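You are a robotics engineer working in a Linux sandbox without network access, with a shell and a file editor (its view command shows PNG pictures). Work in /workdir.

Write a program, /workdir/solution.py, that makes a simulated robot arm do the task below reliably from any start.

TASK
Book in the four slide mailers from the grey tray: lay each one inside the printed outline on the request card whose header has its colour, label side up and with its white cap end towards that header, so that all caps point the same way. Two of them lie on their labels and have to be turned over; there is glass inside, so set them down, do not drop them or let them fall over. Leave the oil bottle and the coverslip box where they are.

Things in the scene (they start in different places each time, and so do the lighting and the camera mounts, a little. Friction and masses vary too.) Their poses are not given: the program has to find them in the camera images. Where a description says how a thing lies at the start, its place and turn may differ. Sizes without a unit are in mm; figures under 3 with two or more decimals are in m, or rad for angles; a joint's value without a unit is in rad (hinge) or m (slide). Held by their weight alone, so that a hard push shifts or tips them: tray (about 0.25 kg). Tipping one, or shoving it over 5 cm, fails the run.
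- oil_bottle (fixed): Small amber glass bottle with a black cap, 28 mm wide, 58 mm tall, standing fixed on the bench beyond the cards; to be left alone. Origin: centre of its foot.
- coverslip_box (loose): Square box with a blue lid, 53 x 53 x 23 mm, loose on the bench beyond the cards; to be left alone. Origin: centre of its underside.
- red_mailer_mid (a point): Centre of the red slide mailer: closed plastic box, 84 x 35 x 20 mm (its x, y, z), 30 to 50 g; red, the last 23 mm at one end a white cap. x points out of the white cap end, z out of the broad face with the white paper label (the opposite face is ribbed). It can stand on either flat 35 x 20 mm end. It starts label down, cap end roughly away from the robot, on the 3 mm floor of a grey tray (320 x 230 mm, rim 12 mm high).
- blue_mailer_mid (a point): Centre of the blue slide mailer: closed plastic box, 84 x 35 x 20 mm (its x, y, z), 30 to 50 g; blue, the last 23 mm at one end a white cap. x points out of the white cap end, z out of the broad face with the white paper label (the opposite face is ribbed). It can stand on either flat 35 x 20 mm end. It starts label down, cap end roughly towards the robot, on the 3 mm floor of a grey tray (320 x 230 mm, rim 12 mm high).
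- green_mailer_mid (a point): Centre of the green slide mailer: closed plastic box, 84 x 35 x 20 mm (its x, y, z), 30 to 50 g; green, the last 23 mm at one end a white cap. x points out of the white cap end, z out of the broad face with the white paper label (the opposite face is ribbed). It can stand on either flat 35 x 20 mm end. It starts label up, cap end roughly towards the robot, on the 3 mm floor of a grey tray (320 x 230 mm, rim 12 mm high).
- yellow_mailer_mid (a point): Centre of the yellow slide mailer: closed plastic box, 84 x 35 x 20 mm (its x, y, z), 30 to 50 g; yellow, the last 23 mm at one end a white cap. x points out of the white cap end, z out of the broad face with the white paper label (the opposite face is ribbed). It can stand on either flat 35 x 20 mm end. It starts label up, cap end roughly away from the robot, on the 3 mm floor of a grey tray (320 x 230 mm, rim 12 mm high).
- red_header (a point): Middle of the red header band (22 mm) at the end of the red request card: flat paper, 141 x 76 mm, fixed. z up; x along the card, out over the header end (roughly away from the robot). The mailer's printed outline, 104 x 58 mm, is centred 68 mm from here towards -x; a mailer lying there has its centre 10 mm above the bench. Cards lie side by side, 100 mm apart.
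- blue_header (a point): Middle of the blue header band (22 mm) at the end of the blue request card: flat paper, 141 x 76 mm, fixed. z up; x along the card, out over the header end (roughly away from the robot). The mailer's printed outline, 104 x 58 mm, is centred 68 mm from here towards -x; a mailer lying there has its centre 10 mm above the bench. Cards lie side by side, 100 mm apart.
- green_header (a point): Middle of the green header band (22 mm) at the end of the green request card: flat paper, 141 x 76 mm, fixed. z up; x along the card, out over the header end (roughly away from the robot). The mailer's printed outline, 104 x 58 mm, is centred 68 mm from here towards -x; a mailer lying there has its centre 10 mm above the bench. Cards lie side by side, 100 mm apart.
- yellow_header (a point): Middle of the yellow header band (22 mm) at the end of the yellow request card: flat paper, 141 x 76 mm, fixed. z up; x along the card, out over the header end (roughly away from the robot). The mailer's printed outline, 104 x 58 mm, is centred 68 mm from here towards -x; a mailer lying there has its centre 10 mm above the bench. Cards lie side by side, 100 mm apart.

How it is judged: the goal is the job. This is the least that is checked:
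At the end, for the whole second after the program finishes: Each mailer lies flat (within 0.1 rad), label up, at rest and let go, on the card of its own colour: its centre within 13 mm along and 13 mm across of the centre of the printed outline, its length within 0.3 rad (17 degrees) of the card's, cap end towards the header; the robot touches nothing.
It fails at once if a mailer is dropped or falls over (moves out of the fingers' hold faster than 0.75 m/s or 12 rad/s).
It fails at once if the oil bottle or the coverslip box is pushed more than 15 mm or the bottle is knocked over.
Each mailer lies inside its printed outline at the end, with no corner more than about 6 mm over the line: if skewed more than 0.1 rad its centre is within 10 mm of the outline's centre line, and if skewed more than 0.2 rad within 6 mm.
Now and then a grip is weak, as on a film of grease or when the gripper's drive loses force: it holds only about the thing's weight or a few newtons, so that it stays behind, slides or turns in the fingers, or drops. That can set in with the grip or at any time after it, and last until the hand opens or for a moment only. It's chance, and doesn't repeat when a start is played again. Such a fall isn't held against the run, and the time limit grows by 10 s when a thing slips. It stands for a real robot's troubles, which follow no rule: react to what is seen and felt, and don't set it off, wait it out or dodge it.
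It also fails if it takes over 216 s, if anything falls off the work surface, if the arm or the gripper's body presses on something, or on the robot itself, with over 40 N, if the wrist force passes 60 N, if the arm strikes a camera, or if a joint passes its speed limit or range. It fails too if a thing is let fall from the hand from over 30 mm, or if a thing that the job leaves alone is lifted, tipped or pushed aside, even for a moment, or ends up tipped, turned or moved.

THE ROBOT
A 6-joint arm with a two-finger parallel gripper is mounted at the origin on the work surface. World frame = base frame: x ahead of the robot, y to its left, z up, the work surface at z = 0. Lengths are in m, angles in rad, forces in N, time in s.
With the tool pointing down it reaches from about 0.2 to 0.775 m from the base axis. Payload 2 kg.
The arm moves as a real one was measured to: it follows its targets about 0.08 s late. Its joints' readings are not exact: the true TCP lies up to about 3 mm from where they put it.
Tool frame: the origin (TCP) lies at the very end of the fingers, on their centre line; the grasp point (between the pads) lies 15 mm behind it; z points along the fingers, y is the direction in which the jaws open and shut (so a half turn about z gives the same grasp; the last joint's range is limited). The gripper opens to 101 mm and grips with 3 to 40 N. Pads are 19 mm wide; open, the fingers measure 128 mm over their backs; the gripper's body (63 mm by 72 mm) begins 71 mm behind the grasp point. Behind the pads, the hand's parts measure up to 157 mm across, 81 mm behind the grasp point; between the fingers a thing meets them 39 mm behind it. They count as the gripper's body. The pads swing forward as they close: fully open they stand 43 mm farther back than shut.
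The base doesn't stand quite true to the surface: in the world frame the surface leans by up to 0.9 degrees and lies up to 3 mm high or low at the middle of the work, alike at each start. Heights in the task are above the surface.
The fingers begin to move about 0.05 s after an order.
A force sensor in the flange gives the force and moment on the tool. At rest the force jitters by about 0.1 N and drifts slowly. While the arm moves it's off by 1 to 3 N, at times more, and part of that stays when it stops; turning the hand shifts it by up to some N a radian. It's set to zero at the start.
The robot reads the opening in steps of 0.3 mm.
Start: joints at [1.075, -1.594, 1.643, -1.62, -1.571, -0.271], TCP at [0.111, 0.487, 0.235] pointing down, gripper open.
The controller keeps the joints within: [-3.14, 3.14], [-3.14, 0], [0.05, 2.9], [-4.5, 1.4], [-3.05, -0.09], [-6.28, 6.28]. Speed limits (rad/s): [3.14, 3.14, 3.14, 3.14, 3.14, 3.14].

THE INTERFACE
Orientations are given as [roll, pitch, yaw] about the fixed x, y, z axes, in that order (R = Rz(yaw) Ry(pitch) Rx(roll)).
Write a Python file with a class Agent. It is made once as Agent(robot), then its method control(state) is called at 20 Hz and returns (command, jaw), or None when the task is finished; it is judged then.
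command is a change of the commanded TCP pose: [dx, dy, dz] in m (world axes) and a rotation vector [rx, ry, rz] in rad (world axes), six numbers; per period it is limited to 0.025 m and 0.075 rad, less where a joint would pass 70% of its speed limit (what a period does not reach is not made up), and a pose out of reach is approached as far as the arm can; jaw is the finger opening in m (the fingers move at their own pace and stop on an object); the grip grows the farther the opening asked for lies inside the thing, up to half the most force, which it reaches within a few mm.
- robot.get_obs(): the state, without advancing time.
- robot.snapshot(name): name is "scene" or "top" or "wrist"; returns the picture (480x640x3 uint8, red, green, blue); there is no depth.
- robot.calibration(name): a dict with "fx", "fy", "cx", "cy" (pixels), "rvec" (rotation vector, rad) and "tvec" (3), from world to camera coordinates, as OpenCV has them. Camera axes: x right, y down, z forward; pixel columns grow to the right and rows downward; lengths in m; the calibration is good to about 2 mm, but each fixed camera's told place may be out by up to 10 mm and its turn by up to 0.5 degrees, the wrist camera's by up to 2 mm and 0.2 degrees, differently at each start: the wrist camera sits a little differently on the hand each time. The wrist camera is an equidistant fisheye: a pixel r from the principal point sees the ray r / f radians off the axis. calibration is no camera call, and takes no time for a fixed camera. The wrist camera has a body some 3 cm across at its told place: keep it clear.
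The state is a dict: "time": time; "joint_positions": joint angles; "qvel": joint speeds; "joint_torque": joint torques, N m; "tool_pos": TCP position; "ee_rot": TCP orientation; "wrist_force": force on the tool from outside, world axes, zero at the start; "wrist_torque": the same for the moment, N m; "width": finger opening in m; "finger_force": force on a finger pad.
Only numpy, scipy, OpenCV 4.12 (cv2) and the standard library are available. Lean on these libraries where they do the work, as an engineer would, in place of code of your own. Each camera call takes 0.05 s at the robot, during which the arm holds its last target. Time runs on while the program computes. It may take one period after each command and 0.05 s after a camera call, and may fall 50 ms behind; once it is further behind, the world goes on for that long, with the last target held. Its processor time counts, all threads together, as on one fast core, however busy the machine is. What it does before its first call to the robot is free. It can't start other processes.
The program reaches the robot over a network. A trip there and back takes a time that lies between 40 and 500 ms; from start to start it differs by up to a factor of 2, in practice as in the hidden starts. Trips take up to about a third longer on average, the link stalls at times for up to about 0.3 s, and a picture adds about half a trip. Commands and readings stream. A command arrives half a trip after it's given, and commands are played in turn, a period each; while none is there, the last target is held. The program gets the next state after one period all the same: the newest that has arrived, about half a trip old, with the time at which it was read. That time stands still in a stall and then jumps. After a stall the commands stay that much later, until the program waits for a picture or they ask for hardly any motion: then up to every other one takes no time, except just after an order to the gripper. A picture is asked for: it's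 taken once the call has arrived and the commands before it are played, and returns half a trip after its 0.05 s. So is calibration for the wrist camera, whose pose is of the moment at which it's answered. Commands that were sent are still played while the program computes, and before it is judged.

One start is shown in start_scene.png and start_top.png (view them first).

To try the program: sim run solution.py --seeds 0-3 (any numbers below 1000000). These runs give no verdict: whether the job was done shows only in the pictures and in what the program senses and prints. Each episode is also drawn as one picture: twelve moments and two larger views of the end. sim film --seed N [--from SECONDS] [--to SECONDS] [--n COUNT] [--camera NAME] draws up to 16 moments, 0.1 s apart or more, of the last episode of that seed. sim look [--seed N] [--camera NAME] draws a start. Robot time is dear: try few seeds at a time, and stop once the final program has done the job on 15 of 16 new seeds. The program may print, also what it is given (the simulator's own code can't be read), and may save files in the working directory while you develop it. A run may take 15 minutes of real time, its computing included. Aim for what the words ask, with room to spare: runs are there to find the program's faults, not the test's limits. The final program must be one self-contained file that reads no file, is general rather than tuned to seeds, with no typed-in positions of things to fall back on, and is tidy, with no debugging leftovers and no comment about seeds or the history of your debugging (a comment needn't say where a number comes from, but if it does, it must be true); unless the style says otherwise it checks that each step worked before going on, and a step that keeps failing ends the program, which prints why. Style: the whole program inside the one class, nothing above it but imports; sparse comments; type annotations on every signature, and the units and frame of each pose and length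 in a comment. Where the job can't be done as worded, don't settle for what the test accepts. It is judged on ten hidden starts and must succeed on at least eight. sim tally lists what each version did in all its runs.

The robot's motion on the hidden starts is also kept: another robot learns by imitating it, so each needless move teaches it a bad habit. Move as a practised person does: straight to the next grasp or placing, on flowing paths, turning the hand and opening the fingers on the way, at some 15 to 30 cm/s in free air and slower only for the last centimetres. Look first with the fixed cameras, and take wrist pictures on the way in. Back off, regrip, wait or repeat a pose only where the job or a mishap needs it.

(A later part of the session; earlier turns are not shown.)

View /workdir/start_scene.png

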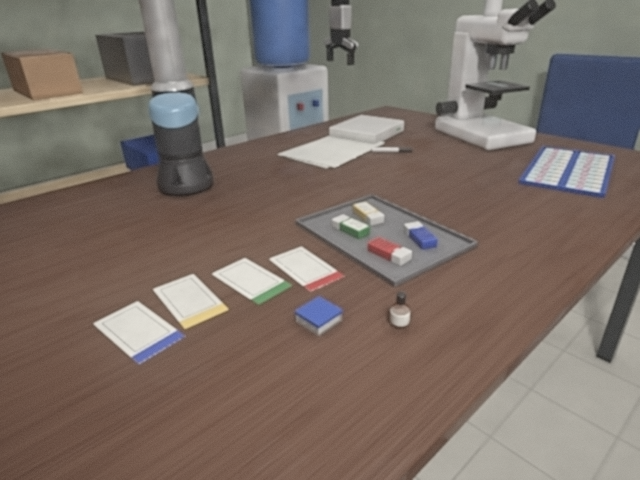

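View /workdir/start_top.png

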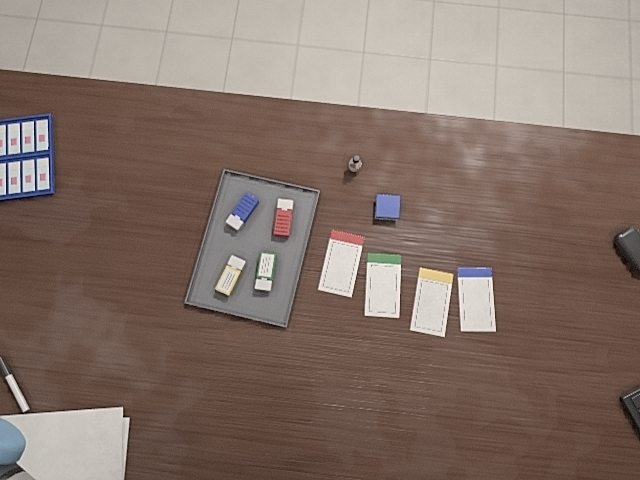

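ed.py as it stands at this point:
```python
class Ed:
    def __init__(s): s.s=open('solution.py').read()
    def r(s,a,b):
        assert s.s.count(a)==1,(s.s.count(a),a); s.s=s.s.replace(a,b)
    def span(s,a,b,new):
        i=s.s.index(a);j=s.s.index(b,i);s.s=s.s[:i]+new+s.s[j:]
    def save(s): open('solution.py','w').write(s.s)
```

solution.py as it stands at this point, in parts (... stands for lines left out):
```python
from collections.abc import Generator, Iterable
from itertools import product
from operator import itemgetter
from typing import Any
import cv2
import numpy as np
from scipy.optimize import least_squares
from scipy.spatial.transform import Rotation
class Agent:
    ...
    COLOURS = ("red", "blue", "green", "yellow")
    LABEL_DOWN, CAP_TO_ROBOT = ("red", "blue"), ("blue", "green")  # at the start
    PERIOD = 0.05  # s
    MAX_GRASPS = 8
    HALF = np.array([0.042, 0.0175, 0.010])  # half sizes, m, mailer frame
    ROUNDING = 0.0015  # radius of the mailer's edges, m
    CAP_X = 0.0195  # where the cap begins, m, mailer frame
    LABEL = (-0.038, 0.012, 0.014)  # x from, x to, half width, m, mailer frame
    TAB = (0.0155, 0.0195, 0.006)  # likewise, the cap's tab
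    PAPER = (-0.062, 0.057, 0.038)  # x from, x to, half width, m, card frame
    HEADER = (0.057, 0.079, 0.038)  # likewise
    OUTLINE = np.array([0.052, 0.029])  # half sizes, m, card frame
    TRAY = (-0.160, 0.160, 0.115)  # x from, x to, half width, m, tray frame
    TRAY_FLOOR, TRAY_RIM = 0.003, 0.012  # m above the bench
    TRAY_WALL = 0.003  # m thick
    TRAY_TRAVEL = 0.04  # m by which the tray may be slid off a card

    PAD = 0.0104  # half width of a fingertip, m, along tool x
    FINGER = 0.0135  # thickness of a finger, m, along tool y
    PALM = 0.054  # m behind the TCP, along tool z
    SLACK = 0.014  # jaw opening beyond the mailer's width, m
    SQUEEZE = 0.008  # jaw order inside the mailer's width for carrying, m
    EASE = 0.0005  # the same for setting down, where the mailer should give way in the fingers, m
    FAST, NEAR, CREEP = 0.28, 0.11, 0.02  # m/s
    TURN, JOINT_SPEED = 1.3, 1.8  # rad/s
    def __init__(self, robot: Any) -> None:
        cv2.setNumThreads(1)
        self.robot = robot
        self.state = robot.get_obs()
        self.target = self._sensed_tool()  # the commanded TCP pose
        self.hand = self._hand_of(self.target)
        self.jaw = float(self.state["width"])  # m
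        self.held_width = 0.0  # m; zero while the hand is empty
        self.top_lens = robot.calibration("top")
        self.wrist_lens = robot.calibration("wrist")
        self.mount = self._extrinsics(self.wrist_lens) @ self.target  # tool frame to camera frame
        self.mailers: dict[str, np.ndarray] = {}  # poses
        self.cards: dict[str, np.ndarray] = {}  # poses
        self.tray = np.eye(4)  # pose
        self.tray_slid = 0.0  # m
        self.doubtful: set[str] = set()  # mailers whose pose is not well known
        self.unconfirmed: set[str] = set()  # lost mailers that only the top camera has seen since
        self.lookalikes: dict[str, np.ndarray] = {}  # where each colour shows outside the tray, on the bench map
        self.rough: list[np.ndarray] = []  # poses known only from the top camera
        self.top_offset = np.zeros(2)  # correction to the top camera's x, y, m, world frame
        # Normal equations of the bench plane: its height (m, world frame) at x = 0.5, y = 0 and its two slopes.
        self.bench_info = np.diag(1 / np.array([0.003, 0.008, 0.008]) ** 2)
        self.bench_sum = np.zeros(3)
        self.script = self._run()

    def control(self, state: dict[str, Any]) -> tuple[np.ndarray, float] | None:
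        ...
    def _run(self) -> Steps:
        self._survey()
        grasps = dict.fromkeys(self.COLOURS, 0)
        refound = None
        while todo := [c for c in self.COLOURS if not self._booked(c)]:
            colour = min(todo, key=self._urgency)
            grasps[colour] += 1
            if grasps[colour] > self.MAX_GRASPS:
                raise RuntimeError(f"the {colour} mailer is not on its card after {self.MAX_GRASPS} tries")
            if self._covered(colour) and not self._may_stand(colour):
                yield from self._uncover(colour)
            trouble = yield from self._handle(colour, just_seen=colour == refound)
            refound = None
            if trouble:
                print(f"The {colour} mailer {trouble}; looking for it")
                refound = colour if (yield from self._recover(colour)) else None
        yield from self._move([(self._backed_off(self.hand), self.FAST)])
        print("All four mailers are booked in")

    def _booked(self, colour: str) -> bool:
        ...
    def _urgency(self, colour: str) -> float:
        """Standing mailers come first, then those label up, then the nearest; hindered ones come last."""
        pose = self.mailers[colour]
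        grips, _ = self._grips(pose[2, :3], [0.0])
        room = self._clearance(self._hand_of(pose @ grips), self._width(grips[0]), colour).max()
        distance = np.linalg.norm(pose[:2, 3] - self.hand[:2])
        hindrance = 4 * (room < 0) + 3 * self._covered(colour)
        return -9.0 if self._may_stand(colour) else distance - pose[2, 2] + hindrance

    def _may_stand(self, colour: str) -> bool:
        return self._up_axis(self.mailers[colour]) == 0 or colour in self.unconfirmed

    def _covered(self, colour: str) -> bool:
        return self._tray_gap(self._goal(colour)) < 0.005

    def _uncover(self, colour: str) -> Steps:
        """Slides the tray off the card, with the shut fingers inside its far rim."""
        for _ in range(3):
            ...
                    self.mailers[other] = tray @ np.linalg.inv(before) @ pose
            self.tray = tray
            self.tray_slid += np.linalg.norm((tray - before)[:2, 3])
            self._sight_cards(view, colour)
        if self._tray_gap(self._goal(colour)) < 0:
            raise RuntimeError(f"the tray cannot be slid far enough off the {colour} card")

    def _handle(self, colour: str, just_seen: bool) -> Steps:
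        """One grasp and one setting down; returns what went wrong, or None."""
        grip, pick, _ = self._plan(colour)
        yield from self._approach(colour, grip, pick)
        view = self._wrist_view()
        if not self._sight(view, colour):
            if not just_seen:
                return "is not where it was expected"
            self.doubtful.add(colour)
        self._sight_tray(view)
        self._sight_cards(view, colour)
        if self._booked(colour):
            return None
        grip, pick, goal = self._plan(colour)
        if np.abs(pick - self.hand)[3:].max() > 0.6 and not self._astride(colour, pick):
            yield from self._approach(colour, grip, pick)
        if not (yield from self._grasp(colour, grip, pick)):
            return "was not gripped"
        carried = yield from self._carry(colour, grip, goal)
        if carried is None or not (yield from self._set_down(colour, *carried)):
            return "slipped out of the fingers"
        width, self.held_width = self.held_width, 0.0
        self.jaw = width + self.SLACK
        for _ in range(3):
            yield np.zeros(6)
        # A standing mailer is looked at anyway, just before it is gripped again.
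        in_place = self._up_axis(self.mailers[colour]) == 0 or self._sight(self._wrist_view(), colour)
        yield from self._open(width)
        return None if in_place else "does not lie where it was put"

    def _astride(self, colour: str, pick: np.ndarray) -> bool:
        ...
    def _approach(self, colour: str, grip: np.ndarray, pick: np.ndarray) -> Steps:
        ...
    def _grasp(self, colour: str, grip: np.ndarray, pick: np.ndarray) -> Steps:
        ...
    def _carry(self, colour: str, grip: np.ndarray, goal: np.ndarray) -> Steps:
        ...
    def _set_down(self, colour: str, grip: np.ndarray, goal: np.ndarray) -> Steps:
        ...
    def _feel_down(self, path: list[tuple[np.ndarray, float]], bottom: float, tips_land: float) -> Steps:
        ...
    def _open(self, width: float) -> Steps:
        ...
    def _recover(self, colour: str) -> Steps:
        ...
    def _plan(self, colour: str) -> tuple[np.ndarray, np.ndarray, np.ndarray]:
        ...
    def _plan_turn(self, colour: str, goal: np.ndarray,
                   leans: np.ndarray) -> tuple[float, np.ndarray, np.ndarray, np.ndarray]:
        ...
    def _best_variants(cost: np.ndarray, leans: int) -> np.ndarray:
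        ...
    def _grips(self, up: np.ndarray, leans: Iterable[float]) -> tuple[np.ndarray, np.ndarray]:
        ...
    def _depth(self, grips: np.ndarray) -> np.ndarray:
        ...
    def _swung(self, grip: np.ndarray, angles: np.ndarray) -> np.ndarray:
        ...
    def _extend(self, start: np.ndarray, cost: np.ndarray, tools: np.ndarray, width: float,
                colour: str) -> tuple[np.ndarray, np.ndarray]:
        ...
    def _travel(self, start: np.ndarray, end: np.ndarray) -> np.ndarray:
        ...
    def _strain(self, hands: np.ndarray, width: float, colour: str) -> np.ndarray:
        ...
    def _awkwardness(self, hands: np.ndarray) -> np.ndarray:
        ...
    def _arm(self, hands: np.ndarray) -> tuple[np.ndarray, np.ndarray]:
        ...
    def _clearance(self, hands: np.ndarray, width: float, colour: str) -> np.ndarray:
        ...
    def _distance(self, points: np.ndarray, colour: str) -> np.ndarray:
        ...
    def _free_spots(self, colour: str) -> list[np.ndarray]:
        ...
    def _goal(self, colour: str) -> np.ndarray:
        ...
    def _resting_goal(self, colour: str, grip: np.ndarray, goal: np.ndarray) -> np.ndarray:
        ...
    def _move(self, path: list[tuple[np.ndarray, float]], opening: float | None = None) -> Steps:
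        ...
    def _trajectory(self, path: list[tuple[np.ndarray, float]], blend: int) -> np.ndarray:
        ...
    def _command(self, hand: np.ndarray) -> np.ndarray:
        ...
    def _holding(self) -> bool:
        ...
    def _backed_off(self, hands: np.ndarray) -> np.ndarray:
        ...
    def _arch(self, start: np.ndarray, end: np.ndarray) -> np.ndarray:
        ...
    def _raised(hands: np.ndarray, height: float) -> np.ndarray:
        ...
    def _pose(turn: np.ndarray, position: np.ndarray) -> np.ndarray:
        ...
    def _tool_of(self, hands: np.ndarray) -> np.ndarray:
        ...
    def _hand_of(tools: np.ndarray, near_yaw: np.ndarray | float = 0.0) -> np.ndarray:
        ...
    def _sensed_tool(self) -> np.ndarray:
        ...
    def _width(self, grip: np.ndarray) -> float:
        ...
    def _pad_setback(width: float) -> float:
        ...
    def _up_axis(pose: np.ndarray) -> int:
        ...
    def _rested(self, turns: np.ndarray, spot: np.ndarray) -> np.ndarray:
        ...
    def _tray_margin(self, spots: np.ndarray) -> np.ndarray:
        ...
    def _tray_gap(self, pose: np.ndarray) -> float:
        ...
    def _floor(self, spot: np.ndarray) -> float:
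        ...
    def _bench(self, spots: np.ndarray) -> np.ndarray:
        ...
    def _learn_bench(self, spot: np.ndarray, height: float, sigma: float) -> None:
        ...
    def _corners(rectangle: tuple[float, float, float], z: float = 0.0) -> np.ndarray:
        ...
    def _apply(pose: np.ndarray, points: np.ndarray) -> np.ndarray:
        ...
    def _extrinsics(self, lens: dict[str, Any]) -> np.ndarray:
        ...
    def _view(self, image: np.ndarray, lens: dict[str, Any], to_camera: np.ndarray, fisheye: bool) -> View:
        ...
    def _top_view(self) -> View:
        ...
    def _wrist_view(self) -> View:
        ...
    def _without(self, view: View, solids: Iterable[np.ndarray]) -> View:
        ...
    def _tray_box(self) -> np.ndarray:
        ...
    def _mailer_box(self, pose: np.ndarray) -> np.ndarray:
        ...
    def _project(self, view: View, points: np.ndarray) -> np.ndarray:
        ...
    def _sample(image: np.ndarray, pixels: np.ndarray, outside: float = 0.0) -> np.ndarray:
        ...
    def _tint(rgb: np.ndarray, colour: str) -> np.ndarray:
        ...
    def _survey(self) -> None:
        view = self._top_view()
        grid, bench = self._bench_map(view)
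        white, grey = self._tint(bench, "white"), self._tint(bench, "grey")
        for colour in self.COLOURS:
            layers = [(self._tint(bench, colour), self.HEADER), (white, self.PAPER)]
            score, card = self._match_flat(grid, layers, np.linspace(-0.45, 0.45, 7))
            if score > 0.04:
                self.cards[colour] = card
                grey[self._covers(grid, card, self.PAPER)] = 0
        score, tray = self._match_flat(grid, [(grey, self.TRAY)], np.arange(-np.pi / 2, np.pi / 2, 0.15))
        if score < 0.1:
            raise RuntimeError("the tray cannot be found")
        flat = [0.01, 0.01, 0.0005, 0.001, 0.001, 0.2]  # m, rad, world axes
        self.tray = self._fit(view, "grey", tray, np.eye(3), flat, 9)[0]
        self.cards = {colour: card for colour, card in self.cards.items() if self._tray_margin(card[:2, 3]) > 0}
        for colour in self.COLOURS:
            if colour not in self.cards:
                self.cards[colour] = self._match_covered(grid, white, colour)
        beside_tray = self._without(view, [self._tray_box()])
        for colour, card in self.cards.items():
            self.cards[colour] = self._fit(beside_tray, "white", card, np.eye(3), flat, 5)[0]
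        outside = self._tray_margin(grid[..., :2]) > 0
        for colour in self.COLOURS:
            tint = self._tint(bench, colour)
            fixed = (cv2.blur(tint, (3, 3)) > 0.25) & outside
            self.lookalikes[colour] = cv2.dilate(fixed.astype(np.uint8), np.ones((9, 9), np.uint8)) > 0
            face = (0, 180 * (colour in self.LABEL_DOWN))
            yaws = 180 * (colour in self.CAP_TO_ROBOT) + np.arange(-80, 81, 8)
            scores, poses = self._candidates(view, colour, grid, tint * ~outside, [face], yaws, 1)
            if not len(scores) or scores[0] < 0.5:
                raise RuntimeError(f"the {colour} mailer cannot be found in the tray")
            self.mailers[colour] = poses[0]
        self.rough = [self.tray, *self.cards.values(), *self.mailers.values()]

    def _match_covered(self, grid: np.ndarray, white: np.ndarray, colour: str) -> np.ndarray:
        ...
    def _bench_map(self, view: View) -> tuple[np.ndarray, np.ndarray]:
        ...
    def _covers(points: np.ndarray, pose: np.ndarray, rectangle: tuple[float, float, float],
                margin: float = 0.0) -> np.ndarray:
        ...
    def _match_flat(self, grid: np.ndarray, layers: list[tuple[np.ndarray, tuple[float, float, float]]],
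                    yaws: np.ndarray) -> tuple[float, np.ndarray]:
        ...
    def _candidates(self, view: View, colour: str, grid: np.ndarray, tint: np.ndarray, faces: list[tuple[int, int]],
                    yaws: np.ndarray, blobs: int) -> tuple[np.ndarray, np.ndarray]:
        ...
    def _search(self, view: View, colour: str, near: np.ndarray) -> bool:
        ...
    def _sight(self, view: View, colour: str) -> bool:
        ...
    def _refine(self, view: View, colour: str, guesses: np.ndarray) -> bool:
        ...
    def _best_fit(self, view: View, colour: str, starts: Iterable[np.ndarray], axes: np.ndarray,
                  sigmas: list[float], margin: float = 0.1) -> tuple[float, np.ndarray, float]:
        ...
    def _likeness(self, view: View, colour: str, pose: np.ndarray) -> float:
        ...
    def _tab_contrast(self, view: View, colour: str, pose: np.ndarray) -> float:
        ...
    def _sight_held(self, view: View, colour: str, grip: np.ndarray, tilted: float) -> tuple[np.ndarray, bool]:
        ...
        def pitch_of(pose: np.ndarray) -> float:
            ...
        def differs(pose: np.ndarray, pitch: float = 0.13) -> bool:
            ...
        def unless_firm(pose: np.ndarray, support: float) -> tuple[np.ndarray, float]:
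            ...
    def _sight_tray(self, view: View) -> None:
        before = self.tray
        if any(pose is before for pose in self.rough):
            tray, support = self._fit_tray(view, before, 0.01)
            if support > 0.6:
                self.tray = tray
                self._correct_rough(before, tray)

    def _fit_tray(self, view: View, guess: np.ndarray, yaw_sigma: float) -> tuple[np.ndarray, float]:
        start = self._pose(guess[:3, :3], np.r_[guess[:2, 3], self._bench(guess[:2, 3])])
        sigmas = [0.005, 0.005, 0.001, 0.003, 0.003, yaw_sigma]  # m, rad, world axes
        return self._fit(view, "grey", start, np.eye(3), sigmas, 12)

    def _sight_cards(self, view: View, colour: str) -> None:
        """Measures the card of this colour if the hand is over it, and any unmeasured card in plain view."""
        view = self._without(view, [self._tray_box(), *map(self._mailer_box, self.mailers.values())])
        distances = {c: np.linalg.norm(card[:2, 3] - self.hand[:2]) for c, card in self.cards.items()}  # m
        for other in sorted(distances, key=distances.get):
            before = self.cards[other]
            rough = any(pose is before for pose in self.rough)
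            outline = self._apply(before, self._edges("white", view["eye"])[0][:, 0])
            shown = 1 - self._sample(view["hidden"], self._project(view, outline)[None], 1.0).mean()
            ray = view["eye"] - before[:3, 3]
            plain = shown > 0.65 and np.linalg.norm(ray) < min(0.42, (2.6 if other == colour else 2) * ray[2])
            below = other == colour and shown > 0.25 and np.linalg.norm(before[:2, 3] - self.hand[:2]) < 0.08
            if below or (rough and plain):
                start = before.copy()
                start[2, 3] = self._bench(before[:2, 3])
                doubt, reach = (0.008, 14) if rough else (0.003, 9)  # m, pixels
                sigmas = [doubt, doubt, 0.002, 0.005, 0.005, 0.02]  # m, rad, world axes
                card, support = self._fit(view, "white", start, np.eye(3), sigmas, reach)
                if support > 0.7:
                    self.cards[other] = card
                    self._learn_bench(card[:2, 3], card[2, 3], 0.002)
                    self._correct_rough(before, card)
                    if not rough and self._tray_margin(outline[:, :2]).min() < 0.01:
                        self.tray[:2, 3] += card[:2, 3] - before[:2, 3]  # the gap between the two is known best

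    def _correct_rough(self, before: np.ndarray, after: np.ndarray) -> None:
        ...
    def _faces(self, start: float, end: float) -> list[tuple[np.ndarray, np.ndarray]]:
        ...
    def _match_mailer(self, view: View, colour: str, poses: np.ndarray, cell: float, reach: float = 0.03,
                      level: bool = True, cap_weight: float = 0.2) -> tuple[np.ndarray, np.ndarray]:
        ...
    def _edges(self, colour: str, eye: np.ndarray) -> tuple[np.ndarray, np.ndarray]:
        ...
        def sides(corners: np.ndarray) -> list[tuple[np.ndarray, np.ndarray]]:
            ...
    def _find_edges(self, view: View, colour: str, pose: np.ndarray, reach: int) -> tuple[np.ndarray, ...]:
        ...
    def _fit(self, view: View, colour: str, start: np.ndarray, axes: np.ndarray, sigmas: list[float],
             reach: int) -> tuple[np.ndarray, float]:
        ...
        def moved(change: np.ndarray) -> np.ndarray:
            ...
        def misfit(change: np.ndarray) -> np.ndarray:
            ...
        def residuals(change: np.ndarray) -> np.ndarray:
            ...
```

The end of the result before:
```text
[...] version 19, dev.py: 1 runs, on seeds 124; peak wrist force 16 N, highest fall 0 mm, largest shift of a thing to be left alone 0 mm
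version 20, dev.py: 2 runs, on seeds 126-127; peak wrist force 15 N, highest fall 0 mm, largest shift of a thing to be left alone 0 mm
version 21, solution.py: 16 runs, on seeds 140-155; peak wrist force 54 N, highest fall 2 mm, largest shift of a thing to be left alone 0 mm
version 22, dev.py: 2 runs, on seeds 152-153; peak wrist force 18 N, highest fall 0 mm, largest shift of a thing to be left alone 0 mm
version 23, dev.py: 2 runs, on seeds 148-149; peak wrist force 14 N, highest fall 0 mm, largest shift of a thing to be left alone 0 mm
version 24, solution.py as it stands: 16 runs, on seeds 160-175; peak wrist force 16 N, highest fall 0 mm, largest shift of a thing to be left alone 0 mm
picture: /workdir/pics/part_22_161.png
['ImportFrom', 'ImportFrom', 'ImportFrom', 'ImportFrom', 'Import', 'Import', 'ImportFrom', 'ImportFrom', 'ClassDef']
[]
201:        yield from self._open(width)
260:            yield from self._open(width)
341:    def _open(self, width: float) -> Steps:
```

```bash
cd /workdir && cp solution.py sol_v83.py && cat > e_t8.py <<'EOF'
from ed import Ed
e=Ed()
r=e.r
e.span("    TRAY_WALL = ","\n    PAD = ","")
r("        self.tray_slid = 0.0  # m\n","")
r("if not self._booked(c)]:","if not self._booked(c) and not self._blocked(c)]:")
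r("""            if self._covered(colour) and not self._may_stand(colour):
                yield from self._uncover(colour)
""","")
r("""        print("All four mailers are booked in")
""","""        for colour in self.COLOURS:
            if not self._booked(colour):
                raise RuntimeError(f"the tray covers the {colour} card's outline, so that mailer cannot be booked in")
        print("All four mailers are booked in")
""")
r("""        hindrance = 4 * (room < 0) + 3 * self._covered(colour)
        return -9.0 if self._may_stand(colour) else distance - pose[2, 2] + hindrance
""","""        return -9.0 if self._may_stand(colour) else distance - pose[2, 2] + 4 * (room < 0)
""")
r("hindered ones come last","hemmed-in ones come last")
e.span("    def _covered(self","    def _handle(",'''    def _blocked(self, colour: str) -> bool:
        """Whether the tray, which is not to be moved, leaves no room for the mailer inside its outline."""
        return self._tray_gap(self._goal(colour)) < 0.001 and not self._may_stand(colour)

''')
e.span("            tray, support = self._fit_tray(view, before, 0.01)","    def _sight_cards(",'''            start = self._pose(before[:3, :3], np.r_[before[:2, 3], self._bench(before[:2, 3])])
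            sigmas = [0.005, 0.005, 0.001, 0.003, 0.003, 0.01]  # m, rad, world axes
            tray, support = self._fit(view, "grey", start, np.eye(3), sigmas, 12)
            if support > 0.6:
                self.tray = tray
                self._correct_rough(before, tray)

''')
e.save()
EOF
python e_t8.py; awk 'length>120' solution.py; diff sol_v83.py solution.py | grep '^>' ; grep -n "TRAY_\(WALL\|TRAVEL\)\|_fit_tray\|_covered(\|_uncover" solution.py; sed -n 38,48p solution.py; sim run solution.py --seeds 111; sim run solution.py --seeds 215
```

View /workdir/pics/part_22_161.png

```text
>         while todo := [c for c in self.COLOURS if not self._booked(c) and not self._blocked(c)]:
>         for colour in self.COLOURS:
>             if not self._booked(colour):
>                 raise RuntimeError(f"the tray covers the {colour} card's outline, so that mailer cannot be booked in")
>         """Standing mailers come first, then those label up, then the nearest; hemmed-in ones come last."""
>         return -9.0 if self._may_stand(colour) else distance - pose[2, 2] + 4 * (room < 0)
>     def _blocked(self, colour: str) -> bool:
>         """Whether the tray, which is not to be moved, leaves no room for the mailer inside its outline."""
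>         return self._tray_gap(self._goal(colour)) < 0.001 and not self._may_stand(colour)
>             start = self._pose(before[:3, :3], np.r_[before[:2, 3], self._bench(before[:2, 3])])
>             sigmas = [0.005, 0.005, 0.001, 0.003, 0.003, 0.01]  # m, rad, world axes
>             tray, support = self._fit(view, "grey", start, np.eye(3), sigmas, 12)
746:                self.cards[colour] = self._match_covered(grid, white, colour)
763:    def _match_covered(self, grid: np.ndarray, white: np.ndarray, colour: str) -> np.ndarray:
    HEADER = (0.057, 0.079, 0.038)  # likewise
    OUTLINE = np.array([0.052, 0.029])  # half sizes, m, card frame
    TRAY = (-0.160, 0.160, 0.115)  # x from, x to, half width, m, tray frame
    TRAY_FLOOR, TRAY_RIM = 0.003, 0.012  # m above the bench

    PAD = 0.0104  # half width of a fingertip, m, along tool x
    FINGER = 0.0135  # thickness of a finger, m, along tool y
    PALM = 0.054  # m behind the TCP, along tool z
    SLACK = 0.014  # jaw opening beyond the mailer's width, m
    SQUEEZE = 0.008  # jaw order inside the mailer's width for carrying, m
    EASE = 0.0005  # the same for setting down, where the mailer should give way in the fingers, m
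seed 111: ran (32.56 s, 0.51 s of it while the program computed)
  peaks (forces smoothed over 0.04 s; joint_speed as a share of its limit): {'wrist_N': 14.01, 'joint_speed': 0.58}
  printed:
    Stopping: the tray covers the red card's outline, so that mailer cannot be booked in
seed 111 drawn, picture: /workdir/pics/film_96_111.png
1 run
seed 215: ran (36.01 s, 0.54 s of it while the program computed)
  peaks (forces smoothed over 0.04 s; joint_speed as a share of its limit): {'wrist_N': 15.52, 'joint_speed': 0.52}
  printed:
    Stopping: the tray covers the blue card's outline, so that mailer cannot be booked in
seed 215 drawn, picture: /workdir/pics/film_97_215.png
1 run
```

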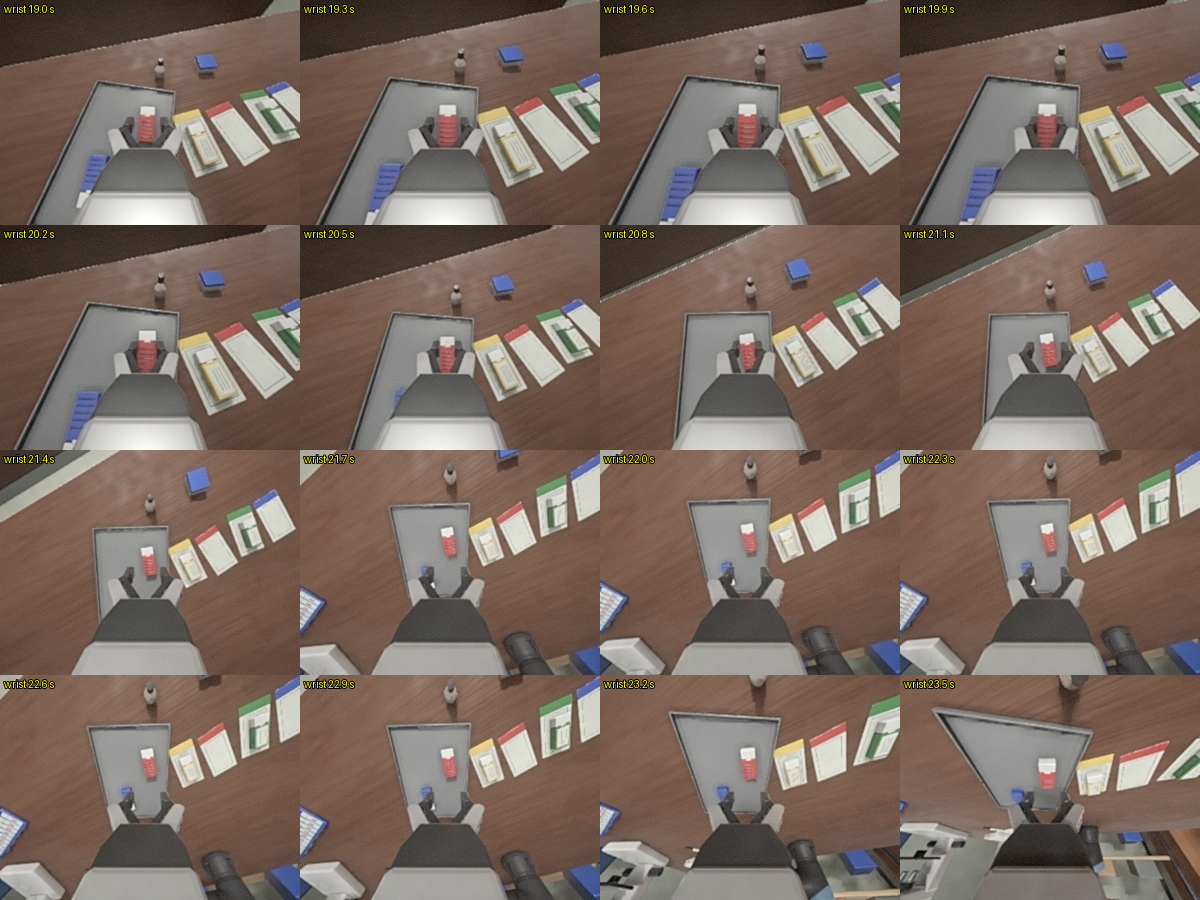

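View /workdir/pics/film_97_215.png

View /workdir/pics/film_96_111.png

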